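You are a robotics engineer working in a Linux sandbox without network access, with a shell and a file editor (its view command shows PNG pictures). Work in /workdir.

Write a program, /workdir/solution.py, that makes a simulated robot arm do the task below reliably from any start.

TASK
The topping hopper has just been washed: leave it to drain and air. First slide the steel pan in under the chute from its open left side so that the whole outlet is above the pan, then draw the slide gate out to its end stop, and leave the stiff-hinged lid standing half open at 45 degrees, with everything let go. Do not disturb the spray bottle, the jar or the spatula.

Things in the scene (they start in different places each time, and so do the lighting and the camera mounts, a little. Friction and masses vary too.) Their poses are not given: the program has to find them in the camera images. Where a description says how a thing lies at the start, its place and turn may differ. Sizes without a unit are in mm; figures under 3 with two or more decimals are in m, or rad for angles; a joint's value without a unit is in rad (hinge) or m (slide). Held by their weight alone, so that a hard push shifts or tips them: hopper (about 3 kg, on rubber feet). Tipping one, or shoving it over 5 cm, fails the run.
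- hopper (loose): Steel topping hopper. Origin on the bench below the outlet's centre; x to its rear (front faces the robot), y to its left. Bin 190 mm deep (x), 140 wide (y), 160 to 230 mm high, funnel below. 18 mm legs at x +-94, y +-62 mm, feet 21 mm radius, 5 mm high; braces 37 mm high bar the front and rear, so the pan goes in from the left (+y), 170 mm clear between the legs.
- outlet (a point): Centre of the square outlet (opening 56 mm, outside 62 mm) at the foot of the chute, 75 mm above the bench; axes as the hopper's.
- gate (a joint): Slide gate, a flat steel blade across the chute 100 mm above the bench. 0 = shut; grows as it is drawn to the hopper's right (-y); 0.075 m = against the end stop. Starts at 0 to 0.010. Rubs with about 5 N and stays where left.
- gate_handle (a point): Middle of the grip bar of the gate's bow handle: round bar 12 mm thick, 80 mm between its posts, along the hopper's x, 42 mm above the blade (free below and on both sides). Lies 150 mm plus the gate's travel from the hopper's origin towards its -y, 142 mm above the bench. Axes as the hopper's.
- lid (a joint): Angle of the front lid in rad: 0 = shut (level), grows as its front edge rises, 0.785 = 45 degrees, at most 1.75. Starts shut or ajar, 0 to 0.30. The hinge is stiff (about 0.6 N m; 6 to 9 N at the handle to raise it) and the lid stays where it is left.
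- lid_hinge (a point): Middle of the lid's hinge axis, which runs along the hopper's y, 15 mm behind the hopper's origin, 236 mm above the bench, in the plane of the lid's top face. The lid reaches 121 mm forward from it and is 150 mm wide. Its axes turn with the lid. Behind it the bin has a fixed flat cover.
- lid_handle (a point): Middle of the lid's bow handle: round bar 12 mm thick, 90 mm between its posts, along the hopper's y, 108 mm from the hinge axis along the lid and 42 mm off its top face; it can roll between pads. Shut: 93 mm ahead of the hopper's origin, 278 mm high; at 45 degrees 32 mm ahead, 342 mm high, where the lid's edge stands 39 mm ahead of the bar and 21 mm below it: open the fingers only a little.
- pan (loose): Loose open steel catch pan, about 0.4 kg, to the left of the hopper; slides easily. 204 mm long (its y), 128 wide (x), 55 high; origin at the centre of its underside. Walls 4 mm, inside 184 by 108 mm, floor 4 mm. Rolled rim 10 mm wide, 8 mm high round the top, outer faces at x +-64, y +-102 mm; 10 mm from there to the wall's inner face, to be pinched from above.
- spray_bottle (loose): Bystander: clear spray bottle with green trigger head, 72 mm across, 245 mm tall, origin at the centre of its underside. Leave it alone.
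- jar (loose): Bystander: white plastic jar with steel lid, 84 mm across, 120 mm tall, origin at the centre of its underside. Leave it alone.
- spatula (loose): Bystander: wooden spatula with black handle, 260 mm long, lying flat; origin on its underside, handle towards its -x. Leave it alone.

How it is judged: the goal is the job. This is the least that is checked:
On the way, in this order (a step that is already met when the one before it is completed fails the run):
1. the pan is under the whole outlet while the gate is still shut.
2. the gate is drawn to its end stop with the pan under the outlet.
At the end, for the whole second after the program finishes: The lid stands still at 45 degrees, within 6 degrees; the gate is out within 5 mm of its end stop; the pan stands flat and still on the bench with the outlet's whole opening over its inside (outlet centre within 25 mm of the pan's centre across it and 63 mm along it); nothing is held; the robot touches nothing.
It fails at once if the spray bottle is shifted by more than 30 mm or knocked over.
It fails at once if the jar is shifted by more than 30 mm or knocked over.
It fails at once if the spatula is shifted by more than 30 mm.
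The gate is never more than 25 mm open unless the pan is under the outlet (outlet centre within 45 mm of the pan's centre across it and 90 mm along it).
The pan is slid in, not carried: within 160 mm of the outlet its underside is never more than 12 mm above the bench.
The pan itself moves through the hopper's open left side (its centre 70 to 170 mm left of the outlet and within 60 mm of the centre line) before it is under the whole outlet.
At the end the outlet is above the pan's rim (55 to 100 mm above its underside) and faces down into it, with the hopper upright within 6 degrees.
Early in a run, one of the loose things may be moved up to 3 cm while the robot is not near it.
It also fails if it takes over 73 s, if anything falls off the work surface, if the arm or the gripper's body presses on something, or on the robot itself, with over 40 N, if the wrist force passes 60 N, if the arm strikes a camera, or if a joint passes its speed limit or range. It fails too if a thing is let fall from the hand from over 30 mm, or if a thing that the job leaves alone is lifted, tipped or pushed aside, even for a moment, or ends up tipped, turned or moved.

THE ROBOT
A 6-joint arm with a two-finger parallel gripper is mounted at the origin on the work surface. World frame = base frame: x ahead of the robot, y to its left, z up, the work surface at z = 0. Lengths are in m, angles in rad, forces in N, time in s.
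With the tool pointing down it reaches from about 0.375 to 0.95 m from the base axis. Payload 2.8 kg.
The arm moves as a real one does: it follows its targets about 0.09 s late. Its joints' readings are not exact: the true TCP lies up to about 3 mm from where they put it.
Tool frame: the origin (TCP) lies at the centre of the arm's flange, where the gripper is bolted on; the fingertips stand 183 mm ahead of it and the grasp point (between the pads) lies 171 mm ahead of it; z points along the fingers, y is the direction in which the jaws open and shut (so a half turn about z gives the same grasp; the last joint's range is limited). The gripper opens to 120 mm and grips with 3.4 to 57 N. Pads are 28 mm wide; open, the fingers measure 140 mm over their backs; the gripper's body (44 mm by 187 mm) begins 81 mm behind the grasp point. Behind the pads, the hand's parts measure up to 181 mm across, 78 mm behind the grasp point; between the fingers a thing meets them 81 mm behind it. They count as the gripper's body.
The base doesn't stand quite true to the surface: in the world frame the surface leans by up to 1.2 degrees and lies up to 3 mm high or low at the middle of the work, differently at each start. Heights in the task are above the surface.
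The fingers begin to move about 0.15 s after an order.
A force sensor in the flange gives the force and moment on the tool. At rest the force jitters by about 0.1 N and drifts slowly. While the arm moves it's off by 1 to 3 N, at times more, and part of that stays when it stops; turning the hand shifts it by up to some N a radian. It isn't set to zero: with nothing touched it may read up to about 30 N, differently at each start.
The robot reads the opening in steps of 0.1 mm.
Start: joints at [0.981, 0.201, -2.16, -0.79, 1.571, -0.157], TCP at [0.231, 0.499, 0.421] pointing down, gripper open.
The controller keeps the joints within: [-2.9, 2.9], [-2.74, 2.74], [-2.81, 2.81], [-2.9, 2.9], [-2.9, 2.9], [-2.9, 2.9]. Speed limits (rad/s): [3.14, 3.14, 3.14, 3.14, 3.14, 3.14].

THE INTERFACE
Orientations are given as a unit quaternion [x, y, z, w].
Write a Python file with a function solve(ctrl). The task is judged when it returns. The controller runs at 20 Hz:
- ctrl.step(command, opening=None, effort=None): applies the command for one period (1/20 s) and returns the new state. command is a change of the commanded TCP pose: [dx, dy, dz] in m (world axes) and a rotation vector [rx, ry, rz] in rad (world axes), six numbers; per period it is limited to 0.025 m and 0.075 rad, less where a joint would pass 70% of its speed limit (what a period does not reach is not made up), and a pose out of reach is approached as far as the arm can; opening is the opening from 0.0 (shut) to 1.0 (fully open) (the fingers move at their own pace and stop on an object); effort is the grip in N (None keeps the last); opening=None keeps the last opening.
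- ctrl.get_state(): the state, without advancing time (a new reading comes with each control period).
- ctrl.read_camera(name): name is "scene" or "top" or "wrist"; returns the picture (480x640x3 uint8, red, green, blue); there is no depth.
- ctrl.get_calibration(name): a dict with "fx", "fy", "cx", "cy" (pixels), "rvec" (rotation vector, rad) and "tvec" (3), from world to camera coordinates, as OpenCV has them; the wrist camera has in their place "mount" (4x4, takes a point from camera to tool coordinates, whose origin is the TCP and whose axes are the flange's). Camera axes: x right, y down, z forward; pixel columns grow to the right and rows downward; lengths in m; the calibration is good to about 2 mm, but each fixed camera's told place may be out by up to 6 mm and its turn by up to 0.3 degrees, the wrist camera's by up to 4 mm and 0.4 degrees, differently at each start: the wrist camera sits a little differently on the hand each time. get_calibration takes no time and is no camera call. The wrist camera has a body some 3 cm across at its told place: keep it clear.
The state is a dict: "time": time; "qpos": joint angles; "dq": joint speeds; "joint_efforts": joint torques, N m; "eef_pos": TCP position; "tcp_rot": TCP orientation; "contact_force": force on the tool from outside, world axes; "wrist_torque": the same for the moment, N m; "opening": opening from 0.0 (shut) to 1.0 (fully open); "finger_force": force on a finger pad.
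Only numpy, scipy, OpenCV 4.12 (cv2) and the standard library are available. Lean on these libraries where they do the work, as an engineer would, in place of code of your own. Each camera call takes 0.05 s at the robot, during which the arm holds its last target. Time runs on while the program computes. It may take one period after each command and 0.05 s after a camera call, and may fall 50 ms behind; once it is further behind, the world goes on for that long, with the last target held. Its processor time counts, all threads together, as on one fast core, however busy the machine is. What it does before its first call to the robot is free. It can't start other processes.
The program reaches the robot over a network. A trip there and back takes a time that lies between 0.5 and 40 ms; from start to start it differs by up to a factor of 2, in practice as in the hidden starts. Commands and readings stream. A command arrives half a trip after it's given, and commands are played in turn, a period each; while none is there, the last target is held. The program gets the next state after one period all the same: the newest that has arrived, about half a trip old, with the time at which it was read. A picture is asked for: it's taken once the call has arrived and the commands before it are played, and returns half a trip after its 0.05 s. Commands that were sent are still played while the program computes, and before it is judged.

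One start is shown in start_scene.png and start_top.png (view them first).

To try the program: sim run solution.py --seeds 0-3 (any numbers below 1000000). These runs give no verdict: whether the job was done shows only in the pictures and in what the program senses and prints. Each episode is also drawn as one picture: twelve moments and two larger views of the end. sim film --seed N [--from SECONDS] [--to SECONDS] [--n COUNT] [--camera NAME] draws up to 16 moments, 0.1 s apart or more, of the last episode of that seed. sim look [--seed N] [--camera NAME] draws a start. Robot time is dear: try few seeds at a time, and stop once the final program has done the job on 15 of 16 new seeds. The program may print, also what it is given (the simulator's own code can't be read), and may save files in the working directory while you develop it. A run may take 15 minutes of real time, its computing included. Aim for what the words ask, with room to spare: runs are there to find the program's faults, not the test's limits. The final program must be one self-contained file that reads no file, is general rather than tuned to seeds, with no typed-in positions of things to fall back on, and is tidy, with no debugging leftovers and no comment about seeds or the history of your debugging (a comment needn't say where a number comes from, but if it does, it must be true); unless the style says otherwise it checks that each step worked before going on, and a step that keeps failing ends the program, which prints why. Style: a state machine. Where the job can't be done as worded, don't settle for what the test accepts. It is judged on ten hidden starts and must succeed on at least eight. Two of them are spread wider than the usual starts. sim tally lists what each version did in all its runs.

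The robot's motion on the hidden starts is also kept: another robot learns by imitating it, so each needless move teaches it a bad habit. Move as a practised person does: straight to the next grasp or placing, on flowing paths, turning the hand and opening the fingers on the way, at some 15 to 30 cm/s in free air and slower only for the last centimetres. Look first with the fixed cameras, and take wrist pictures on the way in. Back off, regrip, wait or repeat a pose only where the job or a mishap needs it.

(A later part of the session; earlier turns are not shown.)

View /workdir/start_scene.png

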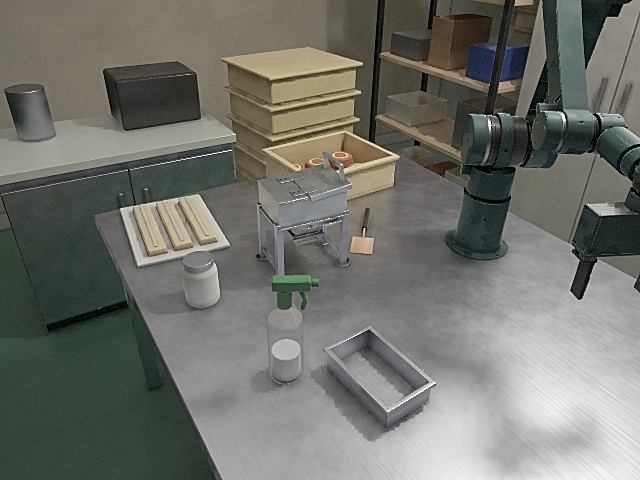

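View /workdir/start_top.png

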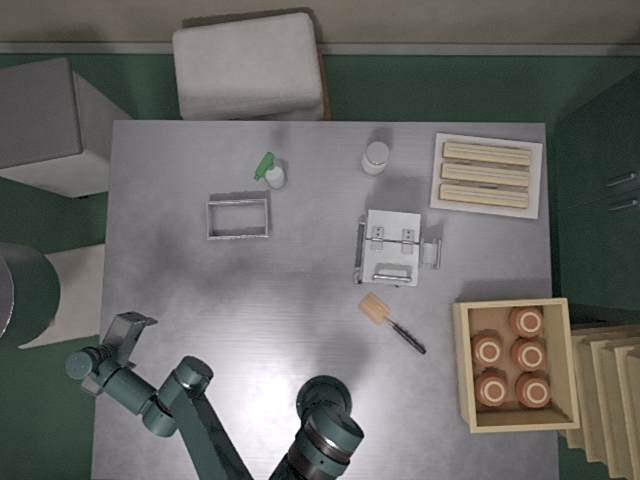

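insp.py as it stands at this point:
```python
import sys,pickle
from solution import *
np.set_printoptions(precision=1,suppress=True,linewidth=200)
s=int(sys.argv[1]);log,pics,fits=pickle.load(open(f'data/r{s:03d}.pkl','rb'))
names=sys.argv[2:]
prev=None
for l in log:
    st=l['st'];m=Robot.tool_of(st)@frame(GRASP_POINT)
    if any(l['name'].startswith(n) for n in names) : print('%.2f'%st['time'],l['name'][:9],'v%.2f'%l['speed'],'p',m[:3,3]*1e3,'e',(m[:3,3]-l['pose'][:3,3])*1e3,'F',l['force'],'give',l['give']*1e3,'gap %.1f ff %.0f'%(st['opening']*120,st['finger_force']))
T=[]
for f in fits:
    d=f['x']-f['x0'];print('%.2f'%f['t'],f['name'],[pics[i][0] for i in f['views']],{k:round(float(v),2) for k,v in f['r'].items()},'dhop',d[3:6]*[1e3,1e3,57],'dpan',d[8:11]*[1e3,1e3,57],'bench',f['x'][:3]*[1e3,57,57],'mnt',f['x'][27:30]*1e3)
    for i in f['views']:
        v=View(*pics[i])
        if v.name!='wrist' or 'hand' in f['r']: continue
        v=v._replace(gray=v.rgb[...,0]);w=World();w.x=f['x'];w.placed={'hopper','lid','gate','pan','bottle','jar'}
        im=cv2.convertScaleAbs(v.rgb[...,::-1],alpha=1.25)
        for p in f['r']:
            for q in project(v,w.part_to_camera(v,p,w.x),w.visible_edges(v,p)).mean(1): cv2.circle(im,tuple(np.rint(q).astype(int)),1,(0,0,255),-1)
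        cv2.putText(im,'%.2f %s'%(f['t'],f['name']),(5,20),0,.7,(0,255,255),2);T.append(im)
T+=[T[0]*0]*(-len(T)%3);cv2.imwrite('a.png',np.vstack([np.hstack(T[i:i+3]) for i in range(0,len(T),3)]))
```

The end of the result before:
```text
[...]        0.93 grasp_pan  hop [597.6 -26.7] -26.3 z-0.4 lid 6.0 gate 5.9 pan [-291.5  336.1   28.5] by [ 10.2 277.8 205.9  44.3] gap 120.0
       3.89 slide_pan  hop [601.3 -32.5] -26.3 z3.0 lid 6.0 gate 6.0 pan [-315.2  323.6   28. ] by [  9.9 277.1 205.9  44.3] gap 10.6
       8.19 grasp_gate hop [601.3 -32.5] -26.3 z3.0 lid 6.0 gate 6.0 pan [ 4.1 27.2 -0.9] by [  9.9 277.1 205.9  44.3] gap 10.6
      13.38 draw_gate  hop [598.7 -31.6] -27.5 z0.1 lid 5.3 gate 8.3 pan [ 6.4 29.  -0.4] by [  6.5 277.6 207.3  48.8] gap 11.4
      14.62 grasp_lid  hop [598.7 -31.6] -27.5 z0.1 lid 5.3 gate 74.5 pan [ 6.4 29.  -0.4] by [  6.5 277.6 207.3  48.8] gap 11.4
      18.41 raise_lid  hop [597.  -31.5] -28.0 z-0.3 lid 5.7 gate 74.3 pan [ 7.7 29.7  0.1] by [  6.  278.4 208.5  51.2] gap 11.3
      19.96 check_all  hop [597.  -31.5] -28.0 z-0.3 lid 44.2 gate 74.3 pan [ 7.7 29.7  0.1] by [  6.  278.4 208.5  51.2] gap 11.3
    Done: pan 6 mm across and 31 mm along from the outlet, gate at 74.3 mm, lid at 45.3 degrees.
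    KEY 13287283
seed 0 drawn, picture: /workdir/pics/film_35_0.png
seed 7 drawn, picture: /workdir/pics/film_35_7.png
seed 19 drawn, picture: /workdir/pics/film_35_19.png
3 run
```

```bash
cd /workdir; python3 insp.py 19 slide | cut -c1-170 | awk 'NR%2==0 || /\[.(top|wrist|scene)/' | head -75;  python3 insp.py 7 slide | cut -c1-170| awk 'NR%2==0 || /\[.(top|wrist|scene)/' | head -52; sim film --seed 19 --from 3.2 --to 8.6 --n 12 --camera scene
```

View /workdir/a.png

```text
4.13 slide_pan v0.07 p [402.7 453.8  48.5] e [-2.2  1.5  0.1] F [ 0.3 -0.1 -2.7] give [ 0.4  0.2 -0.4] gap 10.6 ff 25
4.23 slide_pan v0.14 p [406.4 450.5  49.3] e [-3.2  5.6  1.5] F [-1.4  1.1 -2.5] give [ 0.6  0.4 -1. ] gap 10.6 ff 25
4.33 slide_pan v0.18 p [413.2 440.3  49.3] e [-4.2  9.1  2. ] F [-1.7  1.2 -3.3] give [ 0.2  0.1 -1.7] gap 10.6 ff 25
4.43 slide_pan v0.18 p [421.7 424.2  48.5] e [-4.1  8.8  1.8] F [-0.9  0.7 -2.8] give [-0.2 -0.1 -2.2] gap 10.6 ff 25
4.53 slide_pan v0.18 p [430.6 408.5  48.5] e [-3.8  9.   2. ] F [-0.2  1.8 -1.2] give [-0.5 -0.3 -2.4] gap 10.6 ff 25
4.63 slide_pan v0.18 p [439.4 392.8  48.5] e [-3.7  9.   2.1] F [-1.6  0.9  0.8] give [-0.8 -0.5 -2.5] gap 10.6 ff 25
4.73 slide_pan v0.18 p [448.3 377.1  48.5] e [-3.6  9.1  2.2] F [-0.4 -0.2 -0.9] give [-1.  -0.6 -2.7] gap 10.6 ff 25
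4.83 slide_pan v0.18 p [457.2 361.4  48.5] e [-3.4  9.1  2.2] F [-0.5 -0.3 -1.3] give [-1.1 -0.6 -2.9] gap 10.6 ff 25
4.93 slide_pan v0.18 p [466.2 345.8  48.4] e [-3.2  9.2  2.4] F [-1.4 -0.4 -0.4] give [-1.3 -0.7 -3. ] gap 10.6 ff 25
5.03 slide_pan v0.18 p [475.2 330.1  48.4] e [-3.   9.2  2.5] F [-0.5 -0.6 -0.3] give [-1.4 -0.8 -3.2] gap 10.6 ff 25
5.13 slide_pan v0.18 p [484.1 314.1  48.4] e [-2.8  9.   2.7] F [-0.3 -0.6 -0.8] give [-1.5 -0.9 -3.5] gap 10.6 ff 25
5.23 slide_pan v0.18 p [493.  297.7  48.4] e [-2.5  8.4  2.8] F [-1.6 -0.1 -0.8] give [-1.6 -0.9 -3.5] gap 10.6 ff 25
5.33 slide_pan v0.17 p [501.6 281.9  48.4] e [-2.4  8.1  2.7] F [ 0.1  0.3 -0.6] give [-1.6 -0.9 -3.5] gap 10.6 ff 25
5.43 slide_pan v0.14 p [509.7 266.8  48.3] e [-1.8  7.   2.6] F [ 0.4 -0.5 -0.3] give [-1.6 -0.9 -3.5] gap 10.6 ff 25
5.59 slide_pan v0.12 p [517.2 252.4  48.3] e [-0.8  4.8  2.5] F [ 0.1 -2.2 -0.7] give [-1.5 -0.9 -3.5] gap 10.6 ff 25
5.69 slide_pan v0.11 p [522.1 243.1  48.2] e [-1.5  6.2  2.4] F [-3.3  2.4  1. ] give [-1.4 -0.8 -3.5] gap 10.6 ff 25
5.79 slide_pan v0.11 p [527.4 232.3  48.2] e [-1.2  5.2  2.3] F [-1.5 -0.9  2.5] give [-1.3 -0.8 -3.5] gap 10.6 ff 25
5.89 slide_pan v0.11 p [532.3 222.   48.1] e [-1.5  4.7  2.2] F [-1.1  1.9  5.8] give [-1.1 -0.7 -3.5] gap 10.6 ff 25
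5.99 slide_pan v0.11 p [536.6 211.8  48.1] e [-2.2  4.2  2. ] F [-2.   1.3  7.1] give [-0.8 -0.5 -3.2] gap 10.6 ff 25
6.09 slide_pan v0.11 p [540.5 201.5  48. ] e [-3.5  3.6  1.6] F [-1.3  1.6  6.6] give [-0.2 -0.2 -3. ] gap 10.6 ff 25
6.19 slide_pan v0.11 p [545.1 191.5  47.9] e [-4.3  3.3  1.3] F [-1.6  0.9  6.9] give [ 0.8  0.2 -2.8] gap 10.6 ff 25
6.29 slide_pan v0.11 p [551.  182.2  47.8] e [-4.   3.4  0.6] F [-2.4  2.6 15.3] give [ 1.6  0.6 -1.9] gap 10.6 ff 25
6.39 slide_pan v0.10 p [555.8 172.9  47.8] e [-3.9  3.4 -0.3] F [-2.2  2.1 15.8] give [ 1.8  0.7 -1. ] gap 10.6 ff 25
6.49 slide_pan v0.09 p [559.5 163.9  47.7] e [-4.1  3.1 -1.3] F [-1.3  1.8 12.2] give [ 2.   0.8 -0.1] gap 10.6 ff 25
6.59 slide_pan v0.08 p [562.5 155.6  47.7] e [-4.5  2.7 -2.3] F [-1.6  3.  10.8] give [2.2 0.9 0.8] gap 10.6 ff 25
6.69 slide_pan v0.07 p [565.1 148.3  47.6] e [-4.9  1.9 -3.1] F [-0.2  1.2  7.5] give [2.6 1.1 1.3] gap 10.6 ff 25
6.79 slide_pan v0.06 p [567.4 142.5  47.6] e [-5.2  1.6 -3.4] F [-0.5  1.5  5.8] give [3.1 1.3 1.4] gap 10.6 ff 25
6.89 slide_pan v0.07 p [569.8 137.2  47.5] e [-5.2  1.4 -3.6] F [-0.5  1.7  5.8] give [3.6 1.4 1.5] gap 10.6 ff 25
6.99 slide_pan v0.08 p [572.2 131.8  47.5] e [-5.3  2.1 -3.7] F [-0.7  1.3  5.4] give [3.8 1.5 1.5] gap 10.6 ff 25
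7.09 slide_pan v0.08 p [574.6 125.6  47.4] e [-5.2  2.1 -3.8] F [0.2 1.1 5.3] give [4.  1.5 1.5] gap 10.6 ff 25
7.19 slide_pan v0.09 p [576.8 119.2  47.4] e [-5.2  2.3 -3.9] F [-0.2  1.5  6.7] give [4.  1.6 1.7] gap 10.6 ff 25
7.29 slide_pan v0.10 p [578.7 112.7  47.3] e [-5.3  2.4 -4.2] F [-0.1  0.6  5.1] give [4.  1.6 1.8] gap 10.6 ff 25
7.39 slide_pan v0.11 p [580.7 105.9  47.2] e [-5.4  2.5 -4.3] F [-1.2  0.7  5.1] give [4.1 1.6 1.8] gap 10.6 ff 25
7.49 slide_pan v0.10 p [582.6  99.1  47.2] e [-5.3  2.3 -4.4] F [-0.8  0.9  6.5] give [4.1 1.6 1.9] gap 10.6 ff 25
7.59 slide_pan v0.10 p [584.1  92.8  47.1] e [-5.3  1.8 -4.6] F [ 0.7 -0.1  5.5] give [4.2 1.6 2. ] gap 10.6 ff 25
7.69 slide_pan v0.11 p [585.4  87.2  47. ] e [-5.3  1.1 -4.7] F [0.8 0.3 4.2] give [4.3 1.7 2. ] gap 10.6 ff 25
7.79 slide_pan v0.11 p [586.4  82.3  47. ] e [-5.4  0.4 -4.7] F [0.2 0.6 3.3] give [4.5 1.7 2. ] gap 10.6 ff 25
7.89 slide_pan v0.11 p [587.4  78.5  46.9] e [-5.2 -0.  -4.8] F [ 0.5 -0.3  4.1] give [4.7 1.7 2. ] gap 10.6 ff 25
7.99 slide_pan v0.10 p [588.3  75.5  46.8] e [-5.2 -0.2 -4.9] F [-0.3  0.3  3.7] give [4.8 1.8 2. ] gap 10.6 ff 25
8.09 slide_pan v0.06 p [589.7  73.1  46.8] e [-5.1  1.1 -4.9] F [-0.2  0.3  3.9] give [4.8 1.7 2. ] gap 10.6 ff 25
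8.19 slide_pan v0.00 p [589.5  69.3  46.8] e [-2.4  1.1 -4.9] F [1.5 0.9 0.2] give [4.8 1.6 1.9] gap 10.6 ff 25
0.17 survey ['top', 'scene'] {'hopper': 0.67, 'lid': 0.74, 'gate': 0.71} dhop [-2.9 -1.4  0.7] dpan [0. 0. 0.] bench [ 0.   0.2 -0.2] mnt [0. 0. 0.]
0.17 survey ['top', 'scene'] {'pan': 0.56} dhop [-1.1  0.6 -0. ] dpan [-0.3 -2.2 -0.8] bench [-0.7  0.4  0.1] mnt [0. 0. 0.]
0.17 survey ['top', 'scene'] {'bottle': 0.61} dhop [-0.6 -0.   0. ] dpan [-0.5 -0.1 -0. ] bench [-0.6  0.4  0.1] mnt [0. 0. 0.]
0.17 survey ['top', 'scene'] {'jar': 0.64} dhop [0.2 0.1 0. ] dpan [ 0.1  0.1 -0. ] bench [-0.7  0.4  0.1] mnt [0. 0. 0.]
0.17 survey ['wrist'] {'hand': 0.78} dhop [0. 0. 0.] dpan [0. 0. 0.] bench [-0.7  0.4  0.1] mnt [ 2.4 -1.1 -0.1]
1.78 grasp_pan ['wrist'] {'pan': 0.49} dhop [-1.6 -1.1 -0. ] dpan [-13.9  -3.6  -0.5] bench [-0.   0.4 -0.1] mnt [ 2.5 -0.8  0. ]
1.83 grasp_pan ['wrist'] {'pan': 0.49} dhop [-0.3 -0.6 -0. ] dpan [-0.7  0.9 -0.7] bench [-0.1  0.4 -0. ] mnt [ 2.6 -0.9 -0. ]
1.88 grasp_pan ['wrist'] {'pan': 0.32} dhop [0.1 0.1 0. ] dpan [ 4.1 -4.5 -5.3] bench [-1.1  0.5  0.1] mnt [ 2.2 -1.2 -0.1]
2.29 grasp_pan ['wrist'] {'pan': 0.59} dhop [-0.   0.4  0. ] dpan [-7.1 -3.1 -0.3] bench [0.1 0.4 0. ] mnt [ 2.4 -0.9 -0. ]
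2.34 grasp_pan ['wrist'] {'pan': 0.43} dhop [-0.   0.1  0. ] dpan [-0.  -0.4 -0.4] bench [ 0.3  0.4 -0. ] mnt [ 2.5 -0.8  0. ]
3.67 grasp_pan ['top', 'scene'] {'hopper': 0.67, 'lid': 0.73, 'gate': 0.7} dhop [-0.1 -0.  -0.1] dpan [ 0.  0. -0.] bench [0.1 0.4 0. ] mnt [ 2.4 -0.9 -0. ]
3.67 grasp_pan ['top', 'scene'] {'hopper': 0.68, 'lid': 0.73, 'gate': 0.7} dhop [-23.4  12.7   0.1] dpan [0. 0. 0.] bench [ 0.   0.4 -0. ] mnt [ 2.4 -0.9 -0. ]
3.67 grasp_pan ['top', 'scene'] {'bottle': 0.59} dhop [0.1 0.  0. ] dpan [ 0.  0. -0.] bench [0.  0.4 0. ] mnt [ 2.4 -0.9 -0. ]
3.67 grasp_pan ['top', 'scene'] {'bottle': 0.36} dhop [ 0.1 -0.3 -0. ] dpan [0. 0. 0.] bench [0.  0.4 0. ] mnt [ 2.4 -0.9 -0. ]
3.67 grasp_pan ['top', 'scene'] {'jar': 0.65} dhop [ 0. -0.  0.] dpan [ 0.  0. -0.] bench [0.  0.4 0. ] mnt [ 2.4 -0.9 -0. ]
3.67 grasp_pan ['top', 'scene'] {'jar': 0.61} dhop [-1.2 -3.3 -0. ] dpan [0. 0. 0.] bench [ 0.2  0.4 -0. ] mnt [ 2.4 -1.  -0. ]
3.67 grasp_pan ['top', 'scene', 'wrist'] {'pan': 0.55} dhop [ 5.3 -5.   0. ] dpan [-1.   0.1  0.3] bench [2.6 0.5 0.1] mnt [ 2.2 -1.  -0.1]
9.00 grasp_gate ['wrist'] {'pan': 0.42, 'hopper': 0.39} dhop [-1.2  1.  -0.1] dpan [ 1.1  1.2 -0.7] bench [3.1 0.5 0.1] mnt [ 2.1 -1.  -0.1]
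11.61 grasp_gate ['wrist'] {'hopper': 0.45, 'lid': 0.35, 'gate': 0.52} dhop [-0.5 -0.4 -0.8] dpan [-0.2 -0.1 -0. ] bench [1.8 0.5 0.1] mnt [ 2.2 -1.  -0.1]
12.12 grasp_gate ['wrist'] {'hopper': 0.5, 'lid': 0.36, 'gate': 0.42} dhop [-0.9  0.3 -0.3] dpan [-0.2  0.  -0. ] bench [-0.2  0.5  0.1] mnt [ 2.3 -1.  -0.1]
15.44 grasp_lid ['wrist'] {'hopper': 0.46, 'lid': 0.0, 'gate': 0.47} dhop [-0.3 -0.5 -0.1] dpan [-0. -0.  0.] bench [0.8 0.5 0.1] mnt [ 2.2 -1.  -0.1]
16.75 grasp_lid ['wrist'] {'hopper': 0.51, 'lid': 0.54, 'gate': 0.65} dhop [-0.9  0.9 -0.8] dpan [0.  0.1 0. ] bench [0.5 0.5 0.1] mnt [ 2.1 -0.9 -0.1]
17.16 grasp_lid ['wrist'] {'hopper': 0.47, 'lid': 0.58, 'gate': 0.0} dhop [-0.6 -0.2  0.4] dpan [-0. -0.  0.] bench [-0.7  0.5  0.1] mnt [ 2.  -1.  -0.1]
21.02 check_all ['scene', 'wrist'] {'hopper': 0.62, 'lid': 0.59, 'gate': 0.0} dhop [ 0.7 -1.6  0.7] dpan [-0.6  0.3 -0. ] bench [1.9 0.5 0.1] mnt [ 2.1 -1.  -0.2]
3.82 slide_pan v0.07 p [422.3 441.6  50.9] e [-1.8  1.6  0.2] F [ 0.1  0.1 -2.2] give [ 0.4  0.2 -0.4] gap 10.4 ff 24
3.92 slide_pan v0.14 p [425.  437.6  51.2] e [-2.9  5.5  1. ] F [-1.3  2.  -2.8] give [ 0.6  0.3 -1. ] gap 10.4 ff 24
4.02 slide_pan v0.18 p [430.5 426.5  51.2] e [-3.7  8.8  1.4] F [-1.1  1.9 -2.7] give [ 0.5  0.2 -1.5] gap 10.4 ff 24
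4.12 slide_pan v0.18 p [437.6 409.7  50.5] e [-3.5  8.6  1.4] F [-0.4  2.  -3.3] give [ 0.2  0.1 -2.2] gap 10.4 ff 24
4.22 slide_pan v0.18 p [444.9 393.2  50.3] e [-3.1  8.7  1.7] F [-1.6 -0.3 -1.1] give [-0.  -0.  -2.5] gap 10.4 ff 24
4.32 slide_pan v0.18 p [452.  376.5  50.2] e [-2.8  8.8  1.9] F [-0.1  0.7 -1.4] give [-0.3 -0.1 -2.9] gap 10.4 ff 24
4.42 slide_pan v0.18 p [458.9 359.9  50. ] e [-2.6  8.8  1.9] F [ 0.9  1.2 -0.4] give [-0.6 -0.2 -3. ] gap 10.4 ff 24
4.52 slide_pan v0.18 p [465.6 343.2  49.8] e [-2.6  8.8  1.8] F [ 0.6  1.4 -1.8] give [-0.8 -0.3 -3.2] gap 10.4 ff 24
4.62 slide_pan v0.18 p [472.4 326.5  49.6] e [-2.6  8.9  1.8] F [-1.3  1.5 -0.2] give [-0.8 -0.4 -3.4] gap 10.4 ff 24
4.72 slide_pan v0.18 p [479.1 309.8  49.5] e [-2.5  8.9  1.8] F [-0.9  0.4 -1.8] give [-0.9 -0.4 -3.5] gap 10.4 ff 24
4.82 slide_pan v0.18 p [485.7 292.9  49.3] e [-2.4  8.8  1.6] F [-1.4  1.9 -1.4] give [-0.9 -0.4 -3.5] gap 10.4 ff 24
4.92 slide_pan v0.18 p [492.1 275.9  49.1] e [-2.4  8.5  1.5] F [-1.1  0.8 -2.8] give [-0.9 -0.4 -3.5] gap 10.4 ff 24
5.02 slide_pan v0.17 p [498.4 259.   49.1] e [-2.2  8.   1.4] F [-0.6  0.5 -2.1] give [-0.8 -0.3 -3.5] gap 10.4 ff 24
5.12 slide_pan v0.15 p [504.3 242.6  49.1] e [-2.   7.6  1.4] F [-1.3  1.2 -3.5] give [-0.7 -0.3 -3.5] gap 10.4 ff 24
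5.28 slide_pan v0.13 p [511.6 220.1  48.5] e [ 0.5 -0.8  0.8] F [-0.2 -0.5 -4.8] give [-0.6 -0.3 -3.5] gap 10.4 ff 24
5.38 slide_pan v0.12 p [513.4 215.8  48.8] e [-1.9  7.3  1. ] F [-2.4  2.  -2.5] give [-0.4 -0.2 -3.5] gap 10.4 ff 24
5.48 slide_pan v0.11 p [517.1 202.7  48.3] e [-1.7  5.5  0.5] F [ 0.8  0.4 -3. ] give [-0.4 -0.2 -3.5] gap 10.4 ff 24
5.58 slide_pan v0.11 p [520.5 191.5  48.2] e [-1.5  5.1  0.5] F [-0.7  1.5 -1.8] give [-0.2 -0.1 -3.5] gap 10.4 ff 24
5.68 slide_pan v0.11 p [523.6 180.7  48. ] e [-1.6  4.9  0.3] F [ 0.2  0.3 -3.7] give [ 0.  -0.1 -3.5] gap 10.4 ff 24
5.78 slide_pan v0.11 p [526.5 170.1  48. ] e [-1.5  4.9  0.2] F [-0.1  1.1 -1.8] give [ 0.1 -0.  -3.5] gap 10.4 ff 24
5.88 slide_pan v0.11 p [529.3 159.5  47.7] e [-1.5  5.  -0. ] F [-1.1  0.3 -2.8] give [ 0.2 -0.  -3.5] gap 10.4 ff 24
5.98 slide_pan v0.11 p [532.1 148.9  47.6] e [-1.2  5.1 -0.1] F [-1.5 -0.4 -3.7] give [ 0.2 -0.  -3.5] gap 10.4 ff 24
6.08 slide_pan v0.11 p [534.4 137.8  47.2] e [-1.1  4.8 -0.5] F [-0.5  0.7  1.5] give [ 0.2 -0.  -3.5] gap 10.4 ff 25
6.18 slide_pan v0.11 p [536.2 127.1  47.1] e [-1.5  4.9 -0.7] F [-0.2  1.6  2.5] give [ 0.1 -0.  -3.5] gap 10.4 ff 25
6.28 slide_pan v0.11 p [537.5 116.3  46.9] e [-2.1  4.8 -0.9] F [-0.7  1.4  2.2] give [ 0.4 -0.  -3.5] gap 10.4 ff 25
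6.38 slide_pan v0.11 p [538.4 105.3  46.7] e [-3.2  4.6 -1. ] F [-0.   1.4  2. ] give [ 0.9  0.1 -3.5] gap 10.4 ff 25
6.48 slide_pan v0.11 p [539.5  94.4  46.5] e [-4.1  4.6 -1.2] F [0.5 1.5 3.4] give [ 1.9  0.2 -3.5] gap 10.4 ff 25
6.58 slide_pan v0.11 p [542.   83.9  46.4] e [-3.6  4.9 -1.4] F [-0.2  1.2  1.2] give [ 2.7  0.3 -3.5] gap 10.4 ff 25
6.68 slide_pan v0.11 p [543.4  73.   46.2] e [-3.4  5.  -1.5] F [1.8 0.8 1.3] give [ 3.   0.3 -3.5] gap 10.4 ff 25
6.78 slide_pan v0.10 p [544.1  62.2  46. ] e [-3.4  4.9 -1.7] F [-0.9 -0.  -0.7] give [ 3.   0.3 -3.5] gap 10.4 ff 24
6.88 slide_pan v0.06 p [544.4  52.2  45.8] e [-3.5  3.6 -1.9] F [ 0.5  0.2 -1.8] give [ 3.1  0.3 -3.5] gap 10.4 ff 24
6.98 slide_pan v0.01 p [545.   45.5  45.9] e [-3.1  1.8 -1.8] F [-0.6 -1.1 -2.8] give [ 3.2  0.3 -3.5] gap 10.4 ff 24
0.17 survey ['top', 'scene'] {'hopper': 0.55, 'lid': 0.69, 'gate': 0.71} dhop [-1.2  1.6  0.2] dpan [0. 0. 0.] bench [ 0.1  0.  -0.5] mnt [0. 0. 0.]
0.17 survey ['top', 'scene'] {'pan': 0.61} dhop [-1.1  1.3 -0.1] dpan [ 1.8 -0.3  1.1] bench [-0.6  0.1 -0.2] mnt [0. 0. 0.]
0.17 survey ['top', 'scene'] {'bottle': 0.51} dhop [-0.5  0.7  0. ] dpan [-0.5  0.6 -0. ] bench [-0.6  0.1 -0.1] mnt [0. 0. 0.]
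0.17 survey ['top', 'scene'] {'jar': 0.56} dhop [ 0.5 -0.   0. ] dpan [0.3 0.1 0. ] bench [-0.8  0.2 -0.1] mnt [0. 0. 0.]
0.17 survey ['wrist'] {'hand': 0.82} dhop [0. 0. 0.] dpan [0. 0. 0.] bench [-0.8  0.2 -0.1] mnt [1.2 0.2 0.2]
1.49 grasp_pan ['wrist'] {'pan': 0.55} dhop [1.6 0.  0. ] dpan [10.6 -0.3  0.6] bench [ 0.6  0.3 -0.1] mnt [1.7 0.3 0.2]
1.59 grasp_pan ['wrist'] {'pan': 0.55} dhop [ 0.6 -0.1  0. ] dpan [-2.   1.7  0.6] bench [ 0.6  0.3 -0.1] mnt [1.6 0.4 0.3]
1.64 grasp_pan ['wrist'] {'pan': 0.36} dhop [ 0.5  0.5 -0. ] dpan [ 2.2 -1.5 -4.6] bench [ 0.4  0.3 -0. ] mnt [1.3 0.2 0.2]
1.95 grasp_pan ['wrist'] {'pan': 0.52} dhop [-0.   0.6 -0. ] dpan [-0.9 -0.8 -1.5] bench [ 2.4  0.3 -0. ] mnt [1.7 0.4 0.3]
2.05 grasp_pan ['wrist'] {'pan': 0.51} dhop [-0.   0.9 -0. ] dpan [ 4.6  1.2 -1.4] bench [2.1 0.3 0. ] mnt [1.6 0.3 0.2]
2.10 grasp_pan ['wrist'] {'pan': 0.36} dhop [ 0.2  0.7 -0. ] dpan [ 8.8 -3.5 -3.9] bench [ 2.3  0.4 -0. ] mnt [1.7 0.4 0.3]
3.38 grasp_pan ['top', 'scene'] {'hopper': 0.55, 'lid': 0.69, 'gate': 0.71} dhop [-0.1  0.3 -0. ] dpan [0. 0. 0.] bench [ 2.6  0.3 -0. ] mnt [1.7 0.4 0.3]
3.38 grasp_pan ['top', 'scene'] {'hopper': 0.52, 'lid': 0.61, 'gate': 0.72} dhop [-27.9   8.   -0.2] dpan [0. 0. 0.] bench [ 2.7  0.4 -0. ] mnt [1.6 0.4 0.3]
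3.38 grasp_pan ['top', 'scene'] {'bottle': 0.53} dhop [ 0. -0.  0.] dpan [ 0.  0. -0.] bench [ 2.6  0.3 -0. ] mnt [1.7 0.4 0.3]
3.38 grasp_pan ['top', 'scene'] {'bottle': 0.25} dhop [ 0.1  0.1 -0. ] dpan [0. 0. 0.] bench [ 2.6  0.3 -0. ] mnt [1.7 0.4 0.3]
3.38 grasp_pan ['top', 'scene'] {'jar': 0.56} dhop [ 0.  -0.1  0. ] dpan [ 0.  0. -0.] bench [ 2.5  0.4 -0. ] mnt [1.7 0.4 0.3]
3.38 grasp_pan ['top', 'scene'] {'jar': 0.25} dhop [-0.4 -0.3 -0. ] dpan [0. 0. 0.] bench [ 2.6  0.3 -0. ] mnt [1.7 0.4 0.3]
3.38 grasp_pan ['top', 'scene', 'wrist'] {'pan': 0.56} dhop [ 5.1 -2.5 -0. ] dpan [-2.1  5.5  0.2] bench [6.  0.5 0.1] mnt [1.4 0.4 0.3]
7.80 grasp_gate ['wrist'] {'pan': 0.52, 'hopper': 0.45} dhop [0.3 3.3 0.1] dpan [-1.8 -3.8 -0.3] bench [6.4 0.4 0.1] mnt [1.3 0.5 0.3]
10.52 grasp_gate ['wrist'] {'hopper': 0.49, 'lid': 0.53, 'gate': 0.65} dhop [-1.  -1.2 -0.6] dpan [-0.3 -0.2  0.1] bench [3.9 0.4 0.2] mnt [1.  0.7 0.4]
picture: /workdir/pics/part_6_19.png
```

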